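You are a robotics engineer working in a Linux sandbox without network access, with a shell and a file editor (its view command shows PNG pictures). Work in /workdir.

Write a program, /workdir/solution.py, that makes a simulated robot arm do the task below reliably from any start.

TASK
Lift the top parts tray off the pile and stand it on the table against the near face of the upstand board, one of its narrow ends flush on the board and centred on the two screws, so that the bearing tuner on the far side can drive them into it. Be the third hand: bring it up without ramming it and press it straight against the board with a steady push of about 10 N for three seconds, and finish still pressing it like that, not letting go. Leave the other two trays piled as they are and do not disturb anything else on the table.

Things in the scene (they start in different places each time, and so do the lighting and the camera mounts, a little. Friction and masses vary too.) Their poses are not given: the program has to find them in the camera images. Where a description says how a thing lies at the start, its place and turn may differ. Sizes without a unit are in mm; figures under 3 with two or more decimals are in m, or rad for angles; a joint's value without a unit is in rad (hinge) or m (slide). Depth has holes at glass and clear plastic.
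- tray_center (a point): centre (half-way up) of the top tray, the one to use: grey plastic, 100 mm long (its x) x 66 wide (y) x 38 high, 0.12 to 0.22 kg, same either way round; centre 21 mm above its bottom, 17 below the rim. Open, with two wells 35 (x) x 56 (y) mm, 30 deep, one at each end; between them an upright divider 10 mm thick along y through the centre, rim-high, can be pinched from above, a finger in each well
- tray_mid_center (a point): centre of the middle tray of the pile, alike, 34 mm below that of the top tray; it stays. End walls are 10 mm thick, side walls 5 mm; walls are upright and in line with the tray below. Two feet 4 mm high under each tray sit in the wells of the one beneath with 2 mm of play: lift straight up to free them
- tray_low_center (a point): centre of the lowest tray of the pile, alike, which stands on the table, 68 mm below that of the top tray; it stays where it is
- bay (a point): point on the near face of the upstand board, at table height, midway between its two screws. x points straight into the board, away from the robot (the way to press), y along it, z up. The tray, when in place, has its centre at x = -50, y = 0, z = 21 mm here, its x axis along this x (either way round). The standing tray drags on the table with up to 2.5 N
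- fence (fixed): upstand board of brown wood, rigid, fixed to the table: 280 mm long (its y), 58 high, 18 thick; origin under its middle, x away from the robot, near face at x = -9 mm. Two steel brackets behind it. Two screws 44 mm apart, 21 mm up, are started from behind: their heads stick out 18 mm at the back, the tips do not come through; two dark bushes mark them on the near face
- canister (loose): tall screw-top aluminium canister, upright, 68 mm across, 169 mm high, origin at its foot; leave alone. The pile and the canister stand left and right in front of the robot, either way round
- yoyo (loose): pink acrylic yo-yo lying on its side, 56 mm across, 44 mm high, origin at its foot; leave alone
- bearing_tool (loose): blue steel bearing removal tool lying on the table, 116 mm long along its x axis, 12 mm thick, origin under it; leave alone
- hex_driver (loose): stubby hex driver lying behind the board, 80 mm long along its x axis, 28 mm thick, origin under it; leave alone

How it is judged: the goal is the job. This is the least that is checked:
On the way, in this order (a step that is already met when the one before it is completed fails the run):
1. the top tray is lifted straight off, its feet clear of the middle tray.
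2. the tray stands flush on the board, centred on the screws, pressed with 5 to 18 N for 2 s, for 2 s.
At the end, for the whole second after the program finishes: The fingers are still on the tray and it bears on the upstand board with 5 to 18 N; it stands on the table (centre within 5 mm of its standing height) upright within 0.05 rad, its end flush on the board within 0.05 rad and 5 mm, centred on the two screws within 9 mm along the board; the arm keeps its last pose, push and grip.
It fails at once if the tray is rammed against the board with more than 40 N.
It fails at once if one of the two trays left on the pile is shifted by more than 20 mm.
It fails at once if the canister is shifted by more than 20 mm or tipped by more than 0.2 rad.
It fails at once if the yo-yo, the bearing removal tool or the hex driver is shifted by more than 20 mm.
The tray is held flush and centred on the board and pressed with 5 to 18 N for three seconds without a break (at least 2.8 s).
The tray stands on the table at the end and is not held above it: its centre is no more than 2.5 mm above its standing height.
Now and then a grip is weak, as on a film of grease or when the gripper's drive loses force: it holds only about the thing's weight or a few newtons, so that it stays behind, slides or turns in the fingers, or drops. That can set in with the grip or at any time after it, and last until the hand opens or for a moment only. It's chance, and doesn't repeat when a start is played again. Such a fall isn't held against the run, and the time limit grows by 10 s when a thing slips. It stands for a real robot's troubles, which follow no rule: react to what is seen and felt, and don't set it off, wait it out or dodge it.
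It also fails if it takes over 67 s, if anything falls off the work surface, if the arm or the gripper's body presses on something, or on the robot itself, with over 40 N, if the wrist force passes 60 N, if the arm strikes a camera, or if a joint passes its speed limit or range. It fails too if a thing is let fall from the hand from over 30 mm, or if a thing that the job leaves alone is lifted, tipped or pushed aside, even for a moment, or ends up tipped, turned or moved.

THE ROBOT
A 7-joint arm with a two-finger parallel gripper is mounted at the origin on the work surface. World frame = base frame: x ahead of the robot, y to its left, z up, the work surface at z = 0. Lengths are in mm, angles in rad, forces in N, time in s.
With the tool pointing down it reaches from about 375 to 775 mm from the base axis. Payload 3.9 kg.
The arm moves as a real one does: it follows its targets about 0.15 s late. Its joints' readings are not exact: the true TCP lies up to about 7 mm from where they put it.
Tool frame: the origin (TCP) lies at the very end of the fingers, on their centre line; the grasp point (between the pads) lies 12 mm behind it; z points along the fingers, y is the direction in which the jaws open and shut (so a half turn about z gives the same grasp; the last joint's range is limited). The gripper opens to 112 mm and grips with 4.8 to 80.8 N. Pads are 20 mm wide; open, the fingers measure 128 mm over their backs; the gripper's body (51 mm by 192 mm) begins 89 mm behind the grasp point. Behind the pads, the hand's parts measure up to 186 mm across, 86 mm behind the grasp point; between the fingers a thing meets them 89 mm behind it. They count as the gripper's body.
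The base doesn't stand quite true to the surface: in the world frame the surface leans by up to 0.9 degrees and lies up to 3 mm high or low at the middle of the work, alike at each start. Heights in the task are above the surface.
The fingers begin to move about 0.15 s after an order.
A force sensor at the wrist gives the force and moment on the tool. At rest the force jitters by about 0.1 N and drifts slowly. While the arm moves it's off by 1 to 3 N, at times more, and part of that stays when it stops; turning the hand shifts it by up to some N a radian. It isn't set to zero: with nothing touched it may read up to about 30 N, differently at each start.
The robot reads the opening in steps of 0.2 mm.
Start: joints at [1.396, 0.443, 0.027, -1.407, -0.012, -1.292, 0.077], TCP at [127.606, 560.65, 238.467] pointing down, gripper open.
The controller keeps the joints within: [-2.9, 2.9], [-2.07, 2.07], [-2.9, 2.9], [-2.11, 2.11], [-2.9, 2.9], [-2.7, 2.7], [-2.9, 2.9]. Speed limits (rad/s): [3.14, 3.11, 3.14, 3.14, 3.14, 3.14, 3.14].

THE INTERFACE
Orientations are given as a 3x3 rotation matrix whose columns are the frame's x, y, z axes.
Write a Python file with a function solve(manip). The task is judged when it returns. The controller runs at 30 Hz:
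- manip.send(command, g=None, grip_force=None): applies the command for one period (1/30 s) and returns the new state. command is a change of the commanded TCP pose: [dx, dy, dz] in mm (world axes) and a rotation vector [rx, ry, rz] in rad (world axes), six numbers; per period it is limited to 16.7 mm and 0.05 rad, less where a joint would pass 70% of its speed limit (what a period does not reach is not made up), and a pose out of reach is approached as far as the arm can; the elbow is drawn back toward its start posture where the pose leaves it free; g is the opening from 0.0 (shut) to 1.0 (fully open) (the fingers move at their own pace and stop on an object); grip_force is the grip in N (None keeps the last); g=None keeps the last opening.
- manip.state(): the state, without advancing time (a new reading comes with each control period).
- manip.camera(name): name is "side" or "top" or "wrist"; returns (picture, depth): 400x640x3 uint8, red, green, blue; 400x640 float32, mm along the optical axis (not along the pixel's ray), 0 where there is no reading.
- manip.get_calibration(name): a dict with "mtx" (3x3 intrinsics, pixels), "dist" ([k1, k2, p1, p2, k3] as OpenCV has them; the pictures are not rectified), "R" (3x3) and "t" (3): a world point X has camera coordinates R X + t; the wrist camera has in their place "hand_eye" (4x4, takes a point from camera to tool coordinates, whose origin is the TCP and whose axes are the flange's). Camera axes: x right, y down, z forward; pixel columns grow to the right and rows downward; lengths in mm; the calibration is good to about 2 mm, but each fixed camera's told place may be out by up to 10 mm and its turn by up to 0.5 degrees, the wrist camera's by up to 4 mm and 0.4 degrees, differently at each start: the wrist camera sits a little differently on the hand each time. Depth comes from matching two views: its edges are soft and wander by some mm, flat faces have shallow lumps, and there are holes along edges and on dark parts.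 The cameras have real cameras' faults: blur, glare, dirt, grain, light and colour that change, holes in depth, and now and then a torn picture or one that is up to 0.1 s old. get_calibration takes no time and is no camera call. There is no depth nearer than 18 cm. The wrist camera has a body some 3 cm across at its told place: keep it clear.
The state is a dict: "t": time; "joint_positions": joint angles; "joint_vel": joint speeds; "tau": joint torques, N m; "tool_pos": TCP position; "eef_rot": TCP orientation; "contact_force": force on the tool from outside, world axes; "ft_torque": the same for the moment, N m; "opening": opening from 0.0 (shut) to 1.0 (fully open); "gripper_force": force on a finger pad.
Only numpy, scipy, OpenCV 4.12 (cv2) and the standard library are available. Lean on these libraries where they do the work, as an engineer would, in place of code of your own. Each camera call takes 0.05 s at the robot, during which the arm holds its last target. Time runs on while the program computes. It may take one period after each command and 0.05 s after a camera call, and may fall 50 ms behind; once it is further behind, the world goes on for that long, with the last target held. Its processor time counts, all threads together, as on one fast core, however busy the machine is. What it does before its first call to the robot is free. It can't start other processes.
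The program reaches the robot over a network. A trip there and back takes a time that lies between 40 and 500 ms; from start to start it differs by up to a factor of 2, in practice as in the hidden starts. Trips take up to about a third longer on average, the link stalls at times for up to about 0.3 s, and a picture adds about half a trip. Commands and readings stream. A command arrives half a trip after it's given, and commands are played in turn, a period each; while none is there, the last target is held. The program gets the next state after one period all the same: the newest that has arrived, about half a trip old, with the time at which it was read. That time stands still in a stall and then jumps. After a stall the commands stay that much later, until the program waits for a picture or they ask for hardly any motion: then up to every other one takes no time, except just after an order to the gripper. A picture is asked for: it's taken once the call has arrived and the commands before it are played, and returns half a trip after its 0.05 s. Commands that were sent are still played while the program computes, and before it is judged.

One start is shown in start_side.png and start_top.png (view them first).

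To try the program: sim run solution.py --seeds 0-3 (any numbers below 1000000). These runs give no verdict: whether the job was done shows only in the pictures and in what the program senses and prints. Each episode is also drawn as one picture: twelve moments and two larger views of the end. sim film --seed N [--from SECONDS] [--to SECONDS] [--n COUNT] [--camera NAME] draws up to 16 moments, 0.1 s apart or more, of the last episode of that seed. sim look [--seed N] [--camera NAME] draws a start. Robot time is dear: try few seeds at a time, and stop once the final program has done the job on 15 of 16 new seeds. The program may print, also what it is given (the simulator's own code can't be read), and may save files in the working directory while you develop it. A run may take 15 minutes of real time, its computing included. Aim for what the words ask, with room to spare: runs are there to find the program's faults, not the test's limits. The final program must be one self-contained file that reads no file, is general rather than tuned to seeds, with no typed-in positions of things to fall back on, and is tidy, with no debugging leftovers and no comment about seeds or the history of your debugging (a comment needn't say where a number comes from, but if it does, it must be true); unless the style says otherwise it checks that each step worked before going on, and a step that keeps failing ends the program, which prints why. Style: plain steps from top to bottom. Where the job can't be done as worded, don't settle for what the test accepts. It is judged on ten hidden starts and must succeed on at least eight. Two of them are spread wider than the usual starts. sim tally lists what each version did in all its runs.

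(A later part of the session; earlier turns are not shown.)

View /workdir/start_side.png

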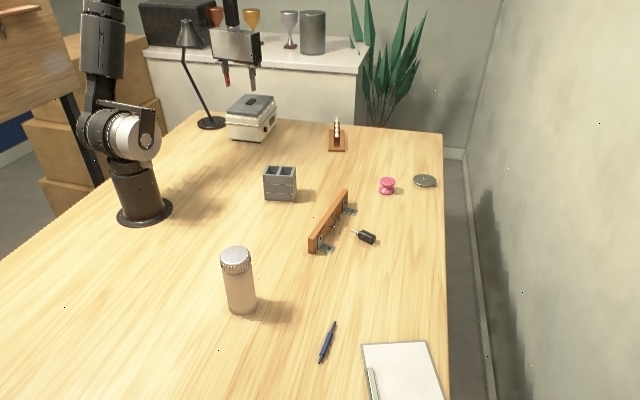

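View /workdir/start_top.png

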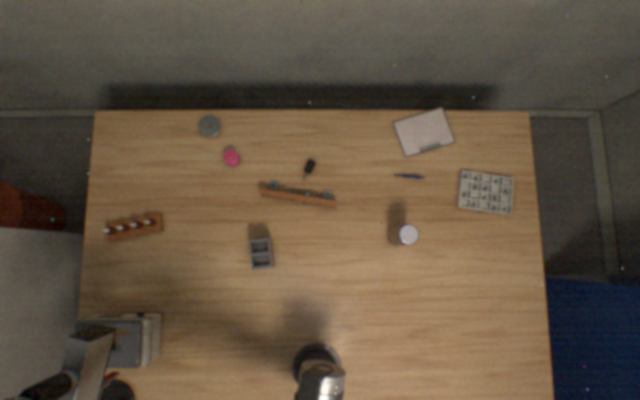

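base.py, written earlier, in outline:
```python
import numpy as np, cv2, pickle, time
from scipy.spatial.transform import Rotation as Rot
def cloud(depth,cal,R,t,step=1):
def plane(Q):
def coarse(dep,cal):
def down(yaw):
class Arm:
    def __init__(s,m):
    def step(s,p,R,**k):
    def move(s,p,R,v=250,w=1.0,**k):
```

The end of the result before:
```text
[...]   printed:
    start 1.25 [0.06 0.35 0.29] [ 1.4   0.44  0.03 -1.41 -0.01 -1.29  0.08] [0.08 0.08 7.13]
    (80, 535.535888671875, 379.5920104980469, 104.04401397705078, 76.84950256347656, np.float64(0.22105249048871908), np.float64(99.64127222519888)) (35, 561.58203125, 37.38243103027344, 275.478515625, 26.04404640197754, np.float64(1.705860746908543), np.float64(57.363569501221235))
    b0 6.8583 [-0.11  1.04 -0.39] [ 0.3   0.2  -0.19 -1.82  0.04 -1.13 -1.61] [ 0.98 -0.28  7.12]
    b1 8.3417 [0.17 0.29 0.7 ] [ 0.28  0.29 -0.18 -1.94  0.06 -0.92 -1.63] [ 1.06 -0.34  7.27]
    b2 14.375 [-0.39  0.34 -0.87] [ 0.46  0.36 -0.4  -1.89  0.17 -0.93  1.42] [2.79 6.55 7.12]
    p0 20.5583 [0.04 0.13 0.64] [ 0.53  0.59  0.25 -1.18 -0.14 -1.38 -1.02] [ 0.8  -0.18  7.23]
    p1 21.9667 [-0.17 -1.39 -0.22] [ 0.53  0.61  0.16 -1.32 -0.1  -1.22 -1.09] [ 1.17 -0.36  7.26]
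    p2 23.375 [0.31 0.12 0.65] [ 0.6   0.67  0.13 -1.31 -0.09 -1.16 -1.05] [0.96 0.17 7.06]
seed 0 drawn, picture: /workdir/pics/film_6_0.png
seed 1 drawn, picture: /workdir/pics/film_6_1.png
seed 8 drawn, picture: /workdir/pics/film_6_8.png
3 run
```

```bash
cd /workdir; cat > show.py <<'E'
from base import *
import glob
for j,f in enumerate(sorted(glob.glob('data/w_*'))):
    D=pickle.load(open(f,'rb')); cal=D['cal']; ims=[];hs=[]
    for n,im,dep,st in D['v'][1:]:
        H=cal['hand_eye']; Rw=st['eef_rot']@H[:3,:3]; c=st['tool_pos']+st['eef_rot']@H[:3,3]
        P=cloud(dep,cal,Rw.T,-Rw.T@c)
        h=cv2.applyColorMap(np.clip((P[...,2]+20)/160*255,0,255).astype(np.uint8),cv2.COLORMAP_TURBO); h[dep==0]=0
        ims.append(im[...,::-1]); hs.append(h)
    cv2.imwrite('v%d.png'%j,np.vstack([np.hstack(ims[:3]),np.hstack(hs[:3]),np.hstack(ims[3:]),np.hstack(hs[3:])]))
E
python3 show.py; ls data
```

View /workdir/v0.png

View /workdir/v1.png

View /workdir/v2.png

```text
start_13587256.pkl
start_13587581.pkl
start_13587632.pkl
w_452.pkl
w_535.pkl
w_552.pkl
```

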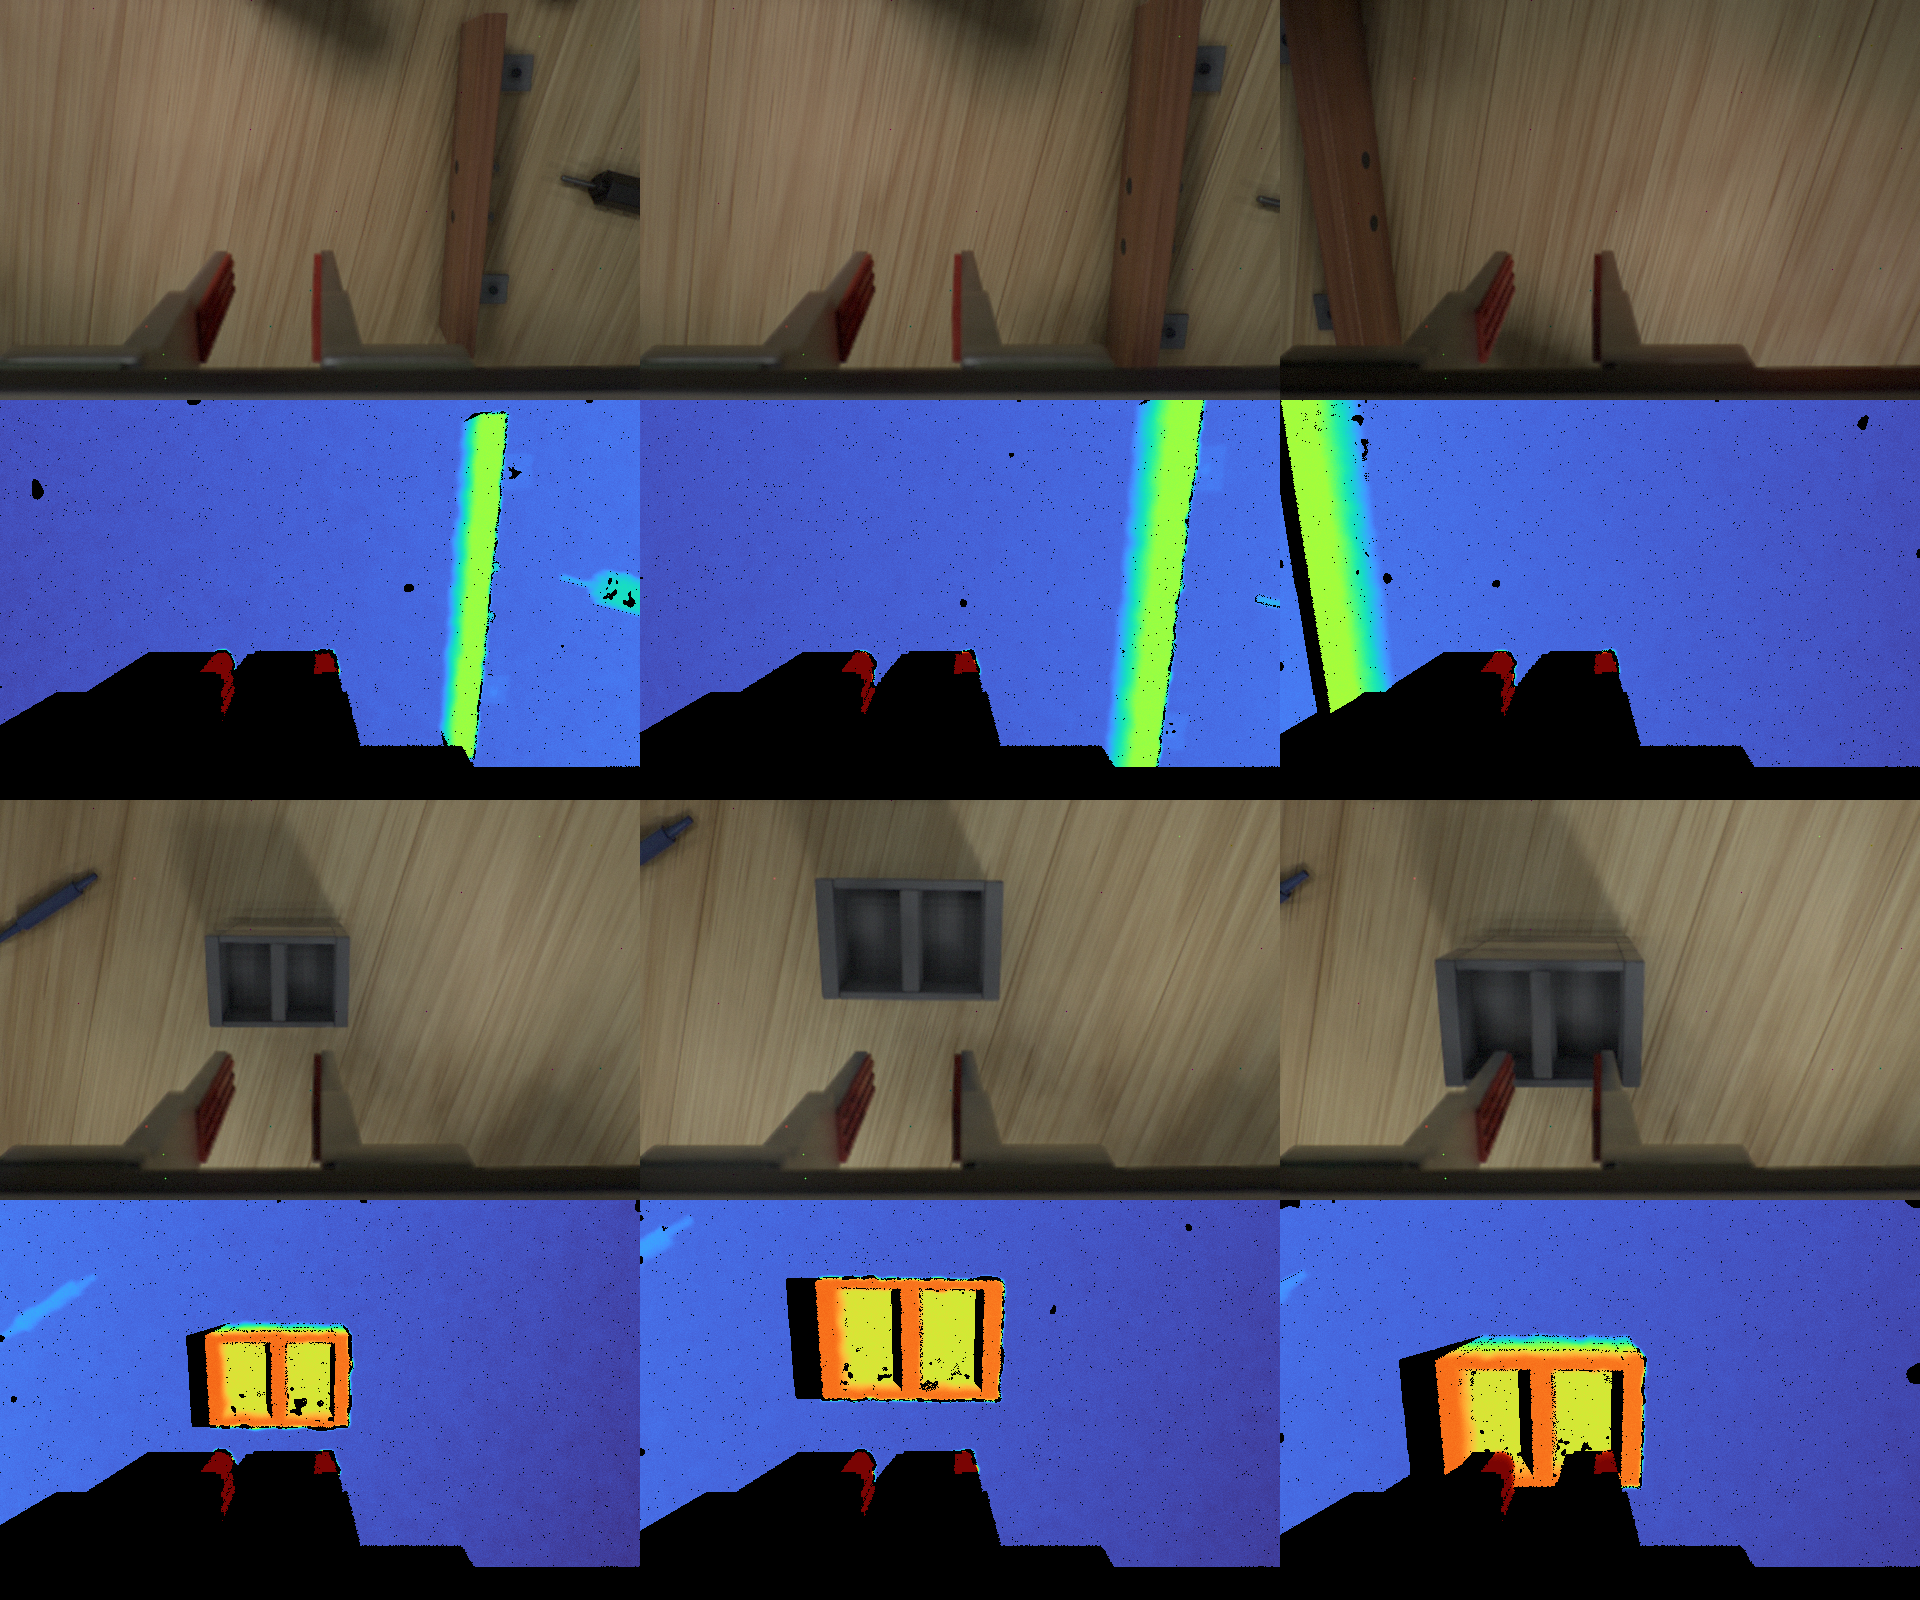

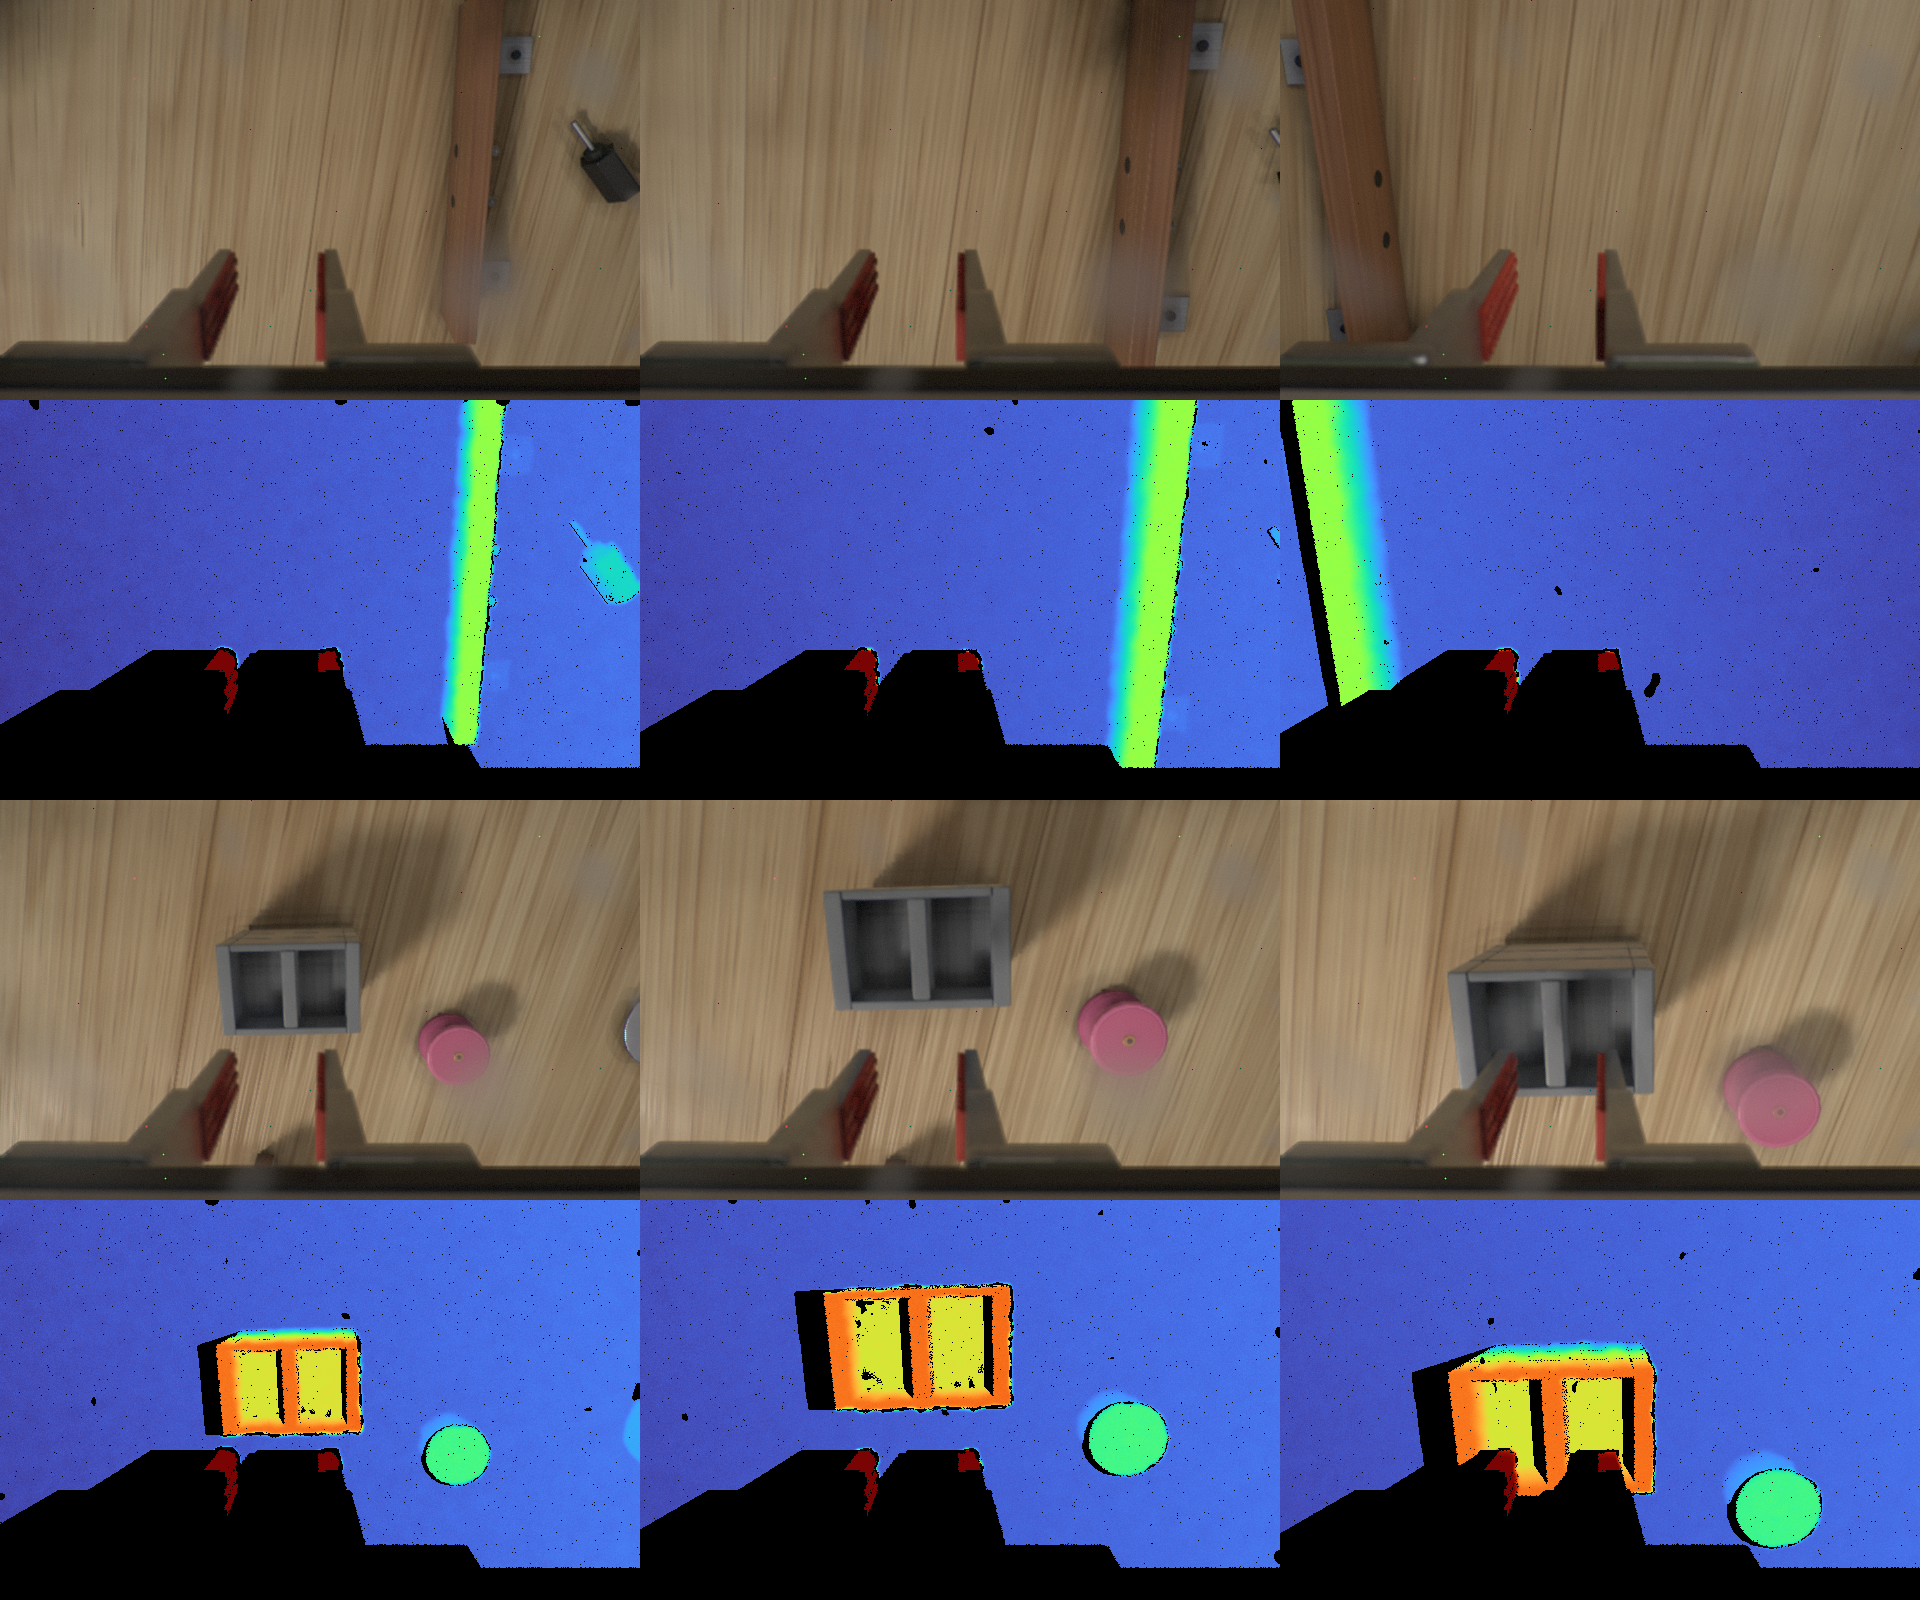

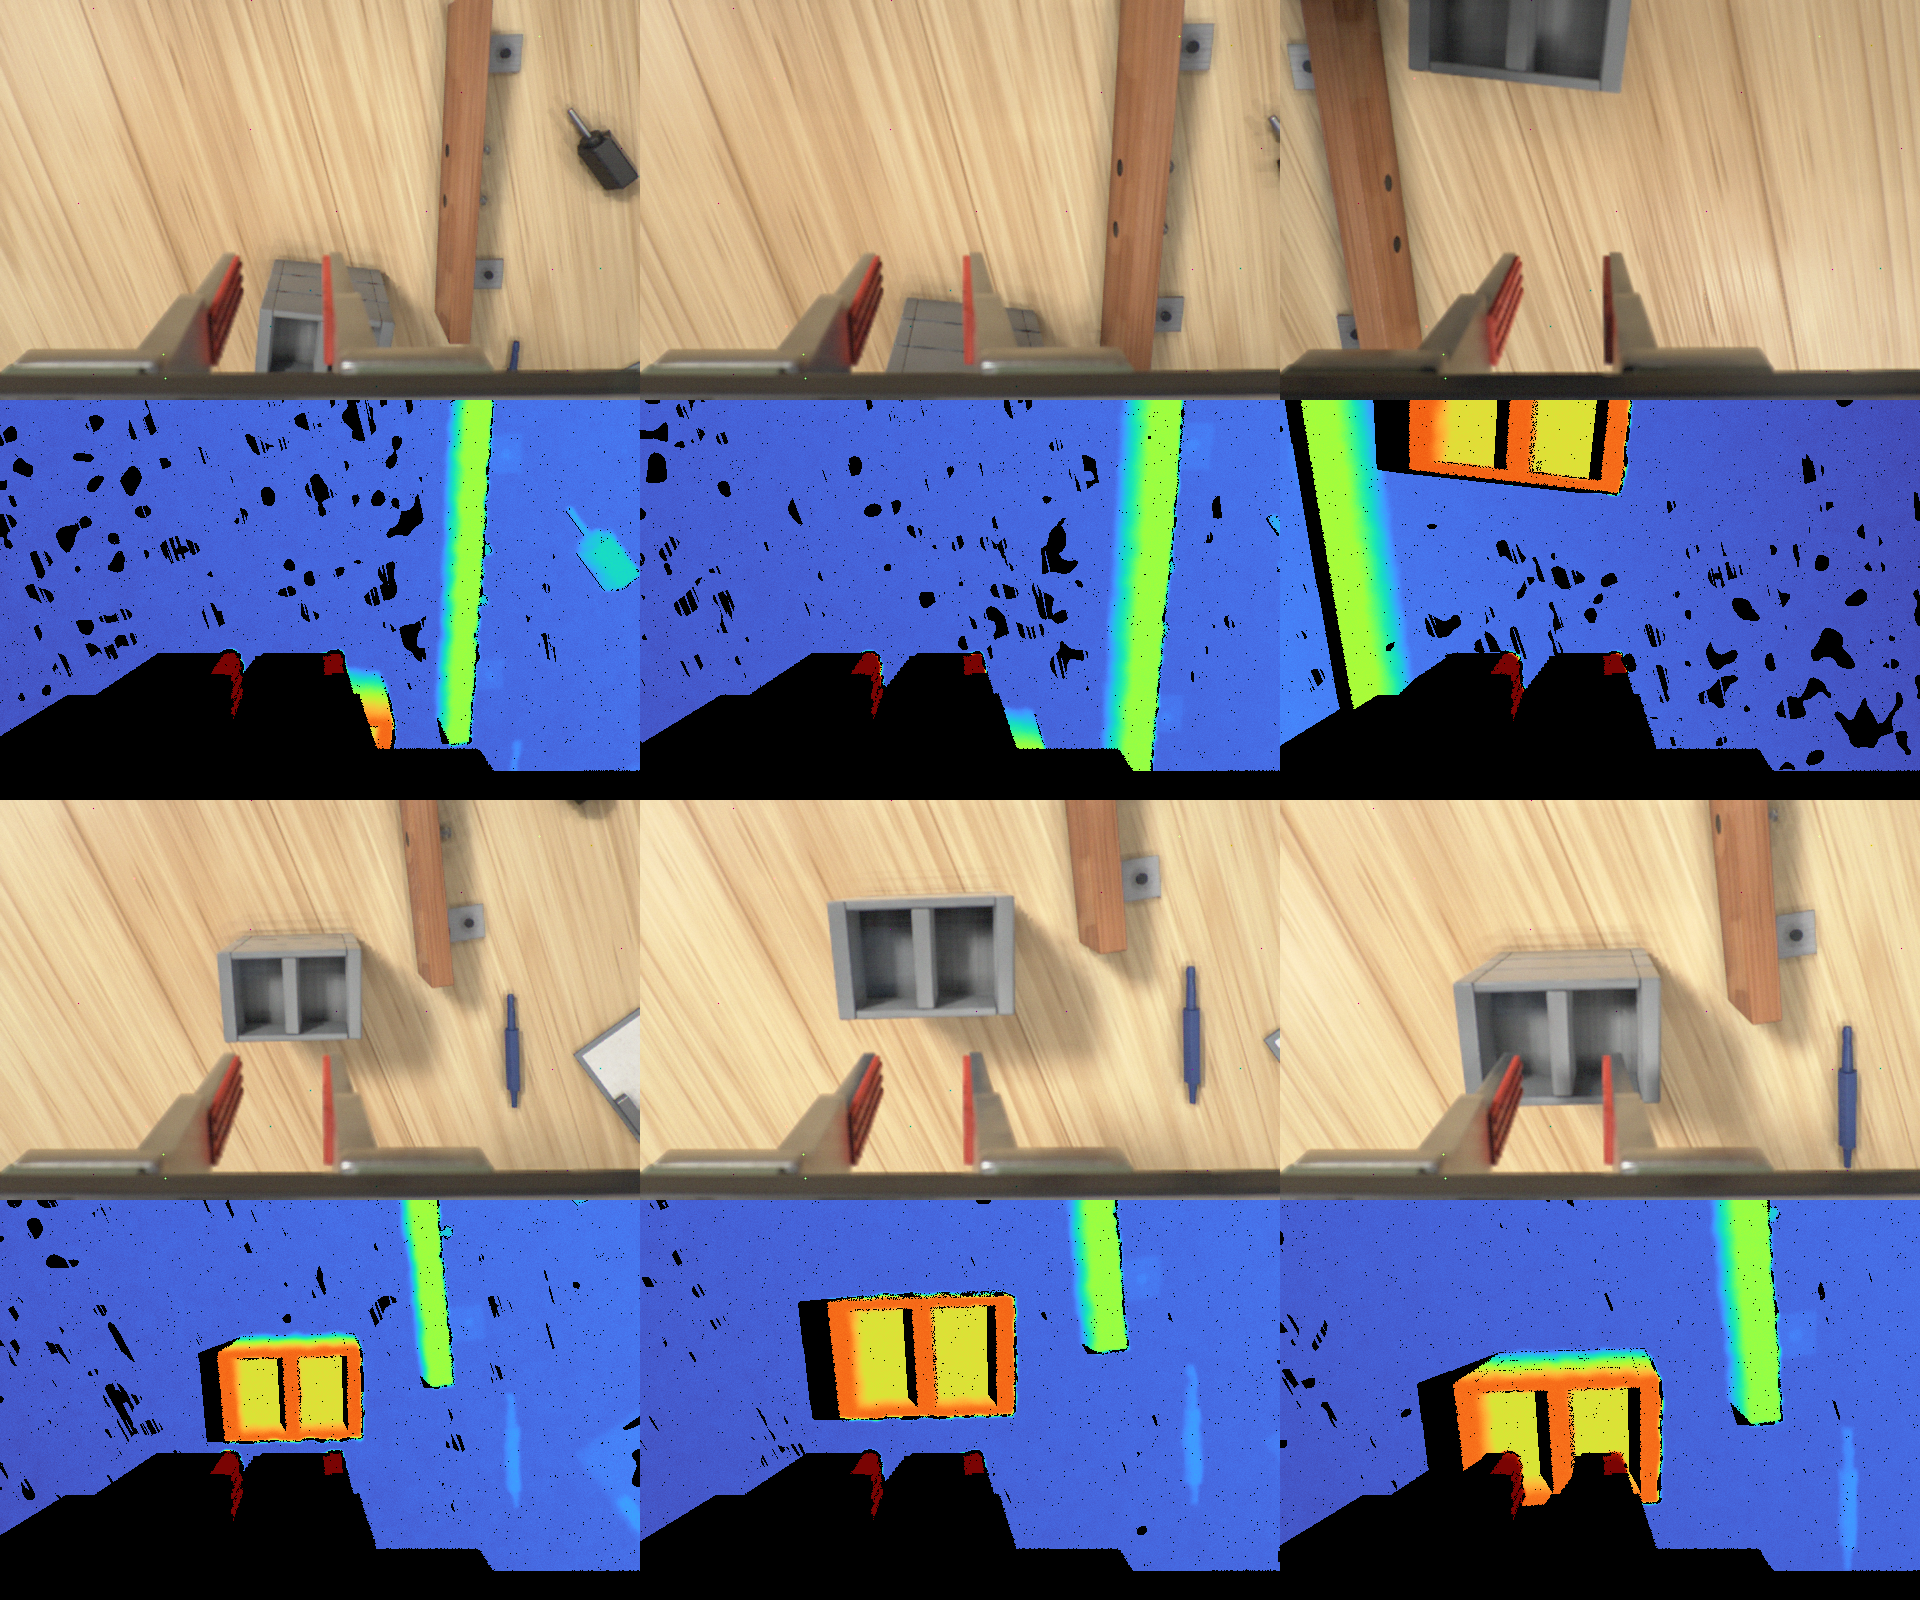

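```bash
cd /workdir; cat > t.py <<'E'
from base import *
import glob
np.set_printoptions(suppress=True,precision=1)
rows=[]
for j,f in enumerate(sorted(glob.glob('data/w_*'))):
    D=pickle.load(open(f,'rb')); cal=D['cal']; H=cal['hand_eye']; r=[]
    for k,(n,im,dep,st) in enumerate(D['v']):
        P=cloud(dep,cal,H[:3,:3].T,-H[:3,:3].T@H[:3,3]); o=st['opening']*112
        s=''
        for sg in (-1,1):
            m=(dep>0)&(P[...,2]<6)&(P[...,2]>-30)&(abs(P[...,0])<25)&(abs(P[...,1]-sg*(o/2+4))<15)
            Q=P[m]; s+=' %d x%s y%s z%s'%(m.sum(),np.percentile(Q[:,0],[50,95]),np.percentile(Q[:,1]*sg-o/2,[3,50,97]),np.percentile(Q[:,2],[50,95]))
        print(n,round(o,1),s)
        if k in (3,5):
            im2=im.copy()
            for sg in (-1,1):
              for x in (-10,10):
                for z in (0,-20,-40):
                    p=cv2.projectPoints((H[:3,:3].T@(np.array([x,sg*o/2,z])-H[:3,3]))[None],np.zeros(3),np.zeros(3),cal['mtx'],cal['dist'])[0].ravel()
                    im2[int(round(p[1])),int(round(p[0]))]=(0,255,255)
            r.append(cv2.resize(im2[235:345,180:370,::-1],None,fx=5,fy=5,interpolation=cv2.INTER_NEAREST))
    rows.append(np.hstack(r))
cv2.imwrite('v.png',np.vstack(rows))
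E
python3 t.py
```

View /workdir/v.png

```text
start 111.9  1244 x[1.1 8.3] y[ 2.7  4.1 10.6] z[-15.3  -2.7] 401 x[7.4 8.4] y[-3.2  0.4  6.9] z[-13.7  -0. ]
b0 35.8  777 x[5.4 8.2] y[ 2.8  4.3 11.1] z[-14.4  -3.1] 341 x[7.4 8. ] y[-3.   0.4  4.6] z[-13.1  -1.7]
b1 35.8  759 x[5.4 8.1] y[ 2.8  4.4 11.1] z[-13.6  -2.4] 363 x[7.4 8.1] y[-3.   0.7  5.1] z[-12.6   0.2]
b2 35.8  769 x[5.6 8.1] y[ 2.8  4.4 11.1] z[-13.7  -2.3] 362 x[7.4 8. ] y[-2.9  0.7  5.1] z[-12.8  -1.6]
p0 35.8  774 x[5.2 8.1] y[ 2.8  4.3 11.2] z[-14.2  -3.5] 334 x[7.6 8.2] y[-2.9  0.4  4.7] z[-13.7  -1.9]
p1 35.8  776 x[5.4 8.2] y[ 3.   4.6 11.1] z[-13.3  -2.3] 346 x[7.5 8.1] y[-3.   0.3  4.6] z[-12.7  -2.2]
p2 35.8  792 x[5.2 8. ] y[ 2.8  4.3 11. ] z[-14.4  -0.9] 396 x[7.8 8.4] y[-2.9  1.1  5.1] z[-13.1  -3.1]
start 111.9  1218 x[2.5 9.2] y[1.5 2.8 9.3] z[-14.2  -2.2] 381 x[7.8 8.6] y[-1.7  1.9  7.6] z[-12.   -1.6]
b0 35.8  768 x[6.  9.3] y[1.4 2.8 9.4] z[-14.8  -3.4] 334 x[8.6 9.5] y[-1.7  1.9  5.9] z[-14.9  -2.5]
b1 35.8  759 x[6.8 9.4] y[1.6 2.8 9.2] z[-15.1  -2.2] 325 x[8.2 9. ] y[-1.7  1.9  6. ] z[-13.6  -2.2]
b2 35.8  750 x[6.7 9.3] y[1.4 2.9 9.5] z[-15.7  -2.3] 330 x[8.4 9.1] y[-1.7  1.9  6. ] z[-13.6  -2.5]
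p0 35.8  812 x[6.3 9.5] y[1.3 2.6 9.2] z[-14.4  -4.1] 330 x[8.4 9.1] y[-1.7  1.9  6. ] z[-14.   -2.3]
p1 35.8  767 x[6.5 9. ] y[1.5 2.8 9.6] z[-14.6  -2.3] 338 x[8.4 9. ] y[-1.7  2.   6.3] z[-13.6  -2.3]
p2 35.8  768 x[6.7 9.4] y[1.5 2.9 9.4] z[-15.1  -1.1] 357 x[8.3 9.1] y[-1.7  2.3  6.5] z[-13.6   0.3]
start 111.9  1140 x[1.5 7.8] y[-0.8  0.3  6.6] z[-15.2  -2.4] 414 x[7.1 8. ] y[0.1 3.7 9.6] z[-13.1  -2.2]
b0 35.8  717 x[6.1 8. ] y[-1.3  0.8  7.2] z[-15.9  -3.2] 342 x[7.5 8.2] y[0.7 4.3 8. ] z[-13.7  -3.2]
b1 35.8  692 x[6.1 8.2] y[-1.1  0.8  7. ] z[-16.7  -2.9] 335 x[7.3 8. ] y[0.7 4.3 8.3] z[-13.7  -1.8]
b2 35.8  687 x[5.8 8.3] y[-1.3  0.6  7. ] z[-17.3  -3. ] 346 x[7.2 7.9] y[0.7 4.4 8.7] z[-13.5  -2.1]
p0 35.8  712 x[5.8 8. ] y[-1.5  0.8  7.1] z[-16.4  -4.8] 332 x[7.6 8.4] y[0.8 4.2 7.9] z[-14.   -2.9]
p1 35.8  711 x[6.1 8. ] y[-1.3  0.9  7. ] z[-16.3  -3.5] 327 x[7.5 8.2] y[0.8 4.3 8.1] z[-13.7  -0.5]
p2 35.8  736 x[6.  8.5] y[-1.4  0.6  6.8] z[-17.   -2.7] 363 x[7.3 8.1] y[0.7 4.5 9. ] z[-13.1  -2.6]
```

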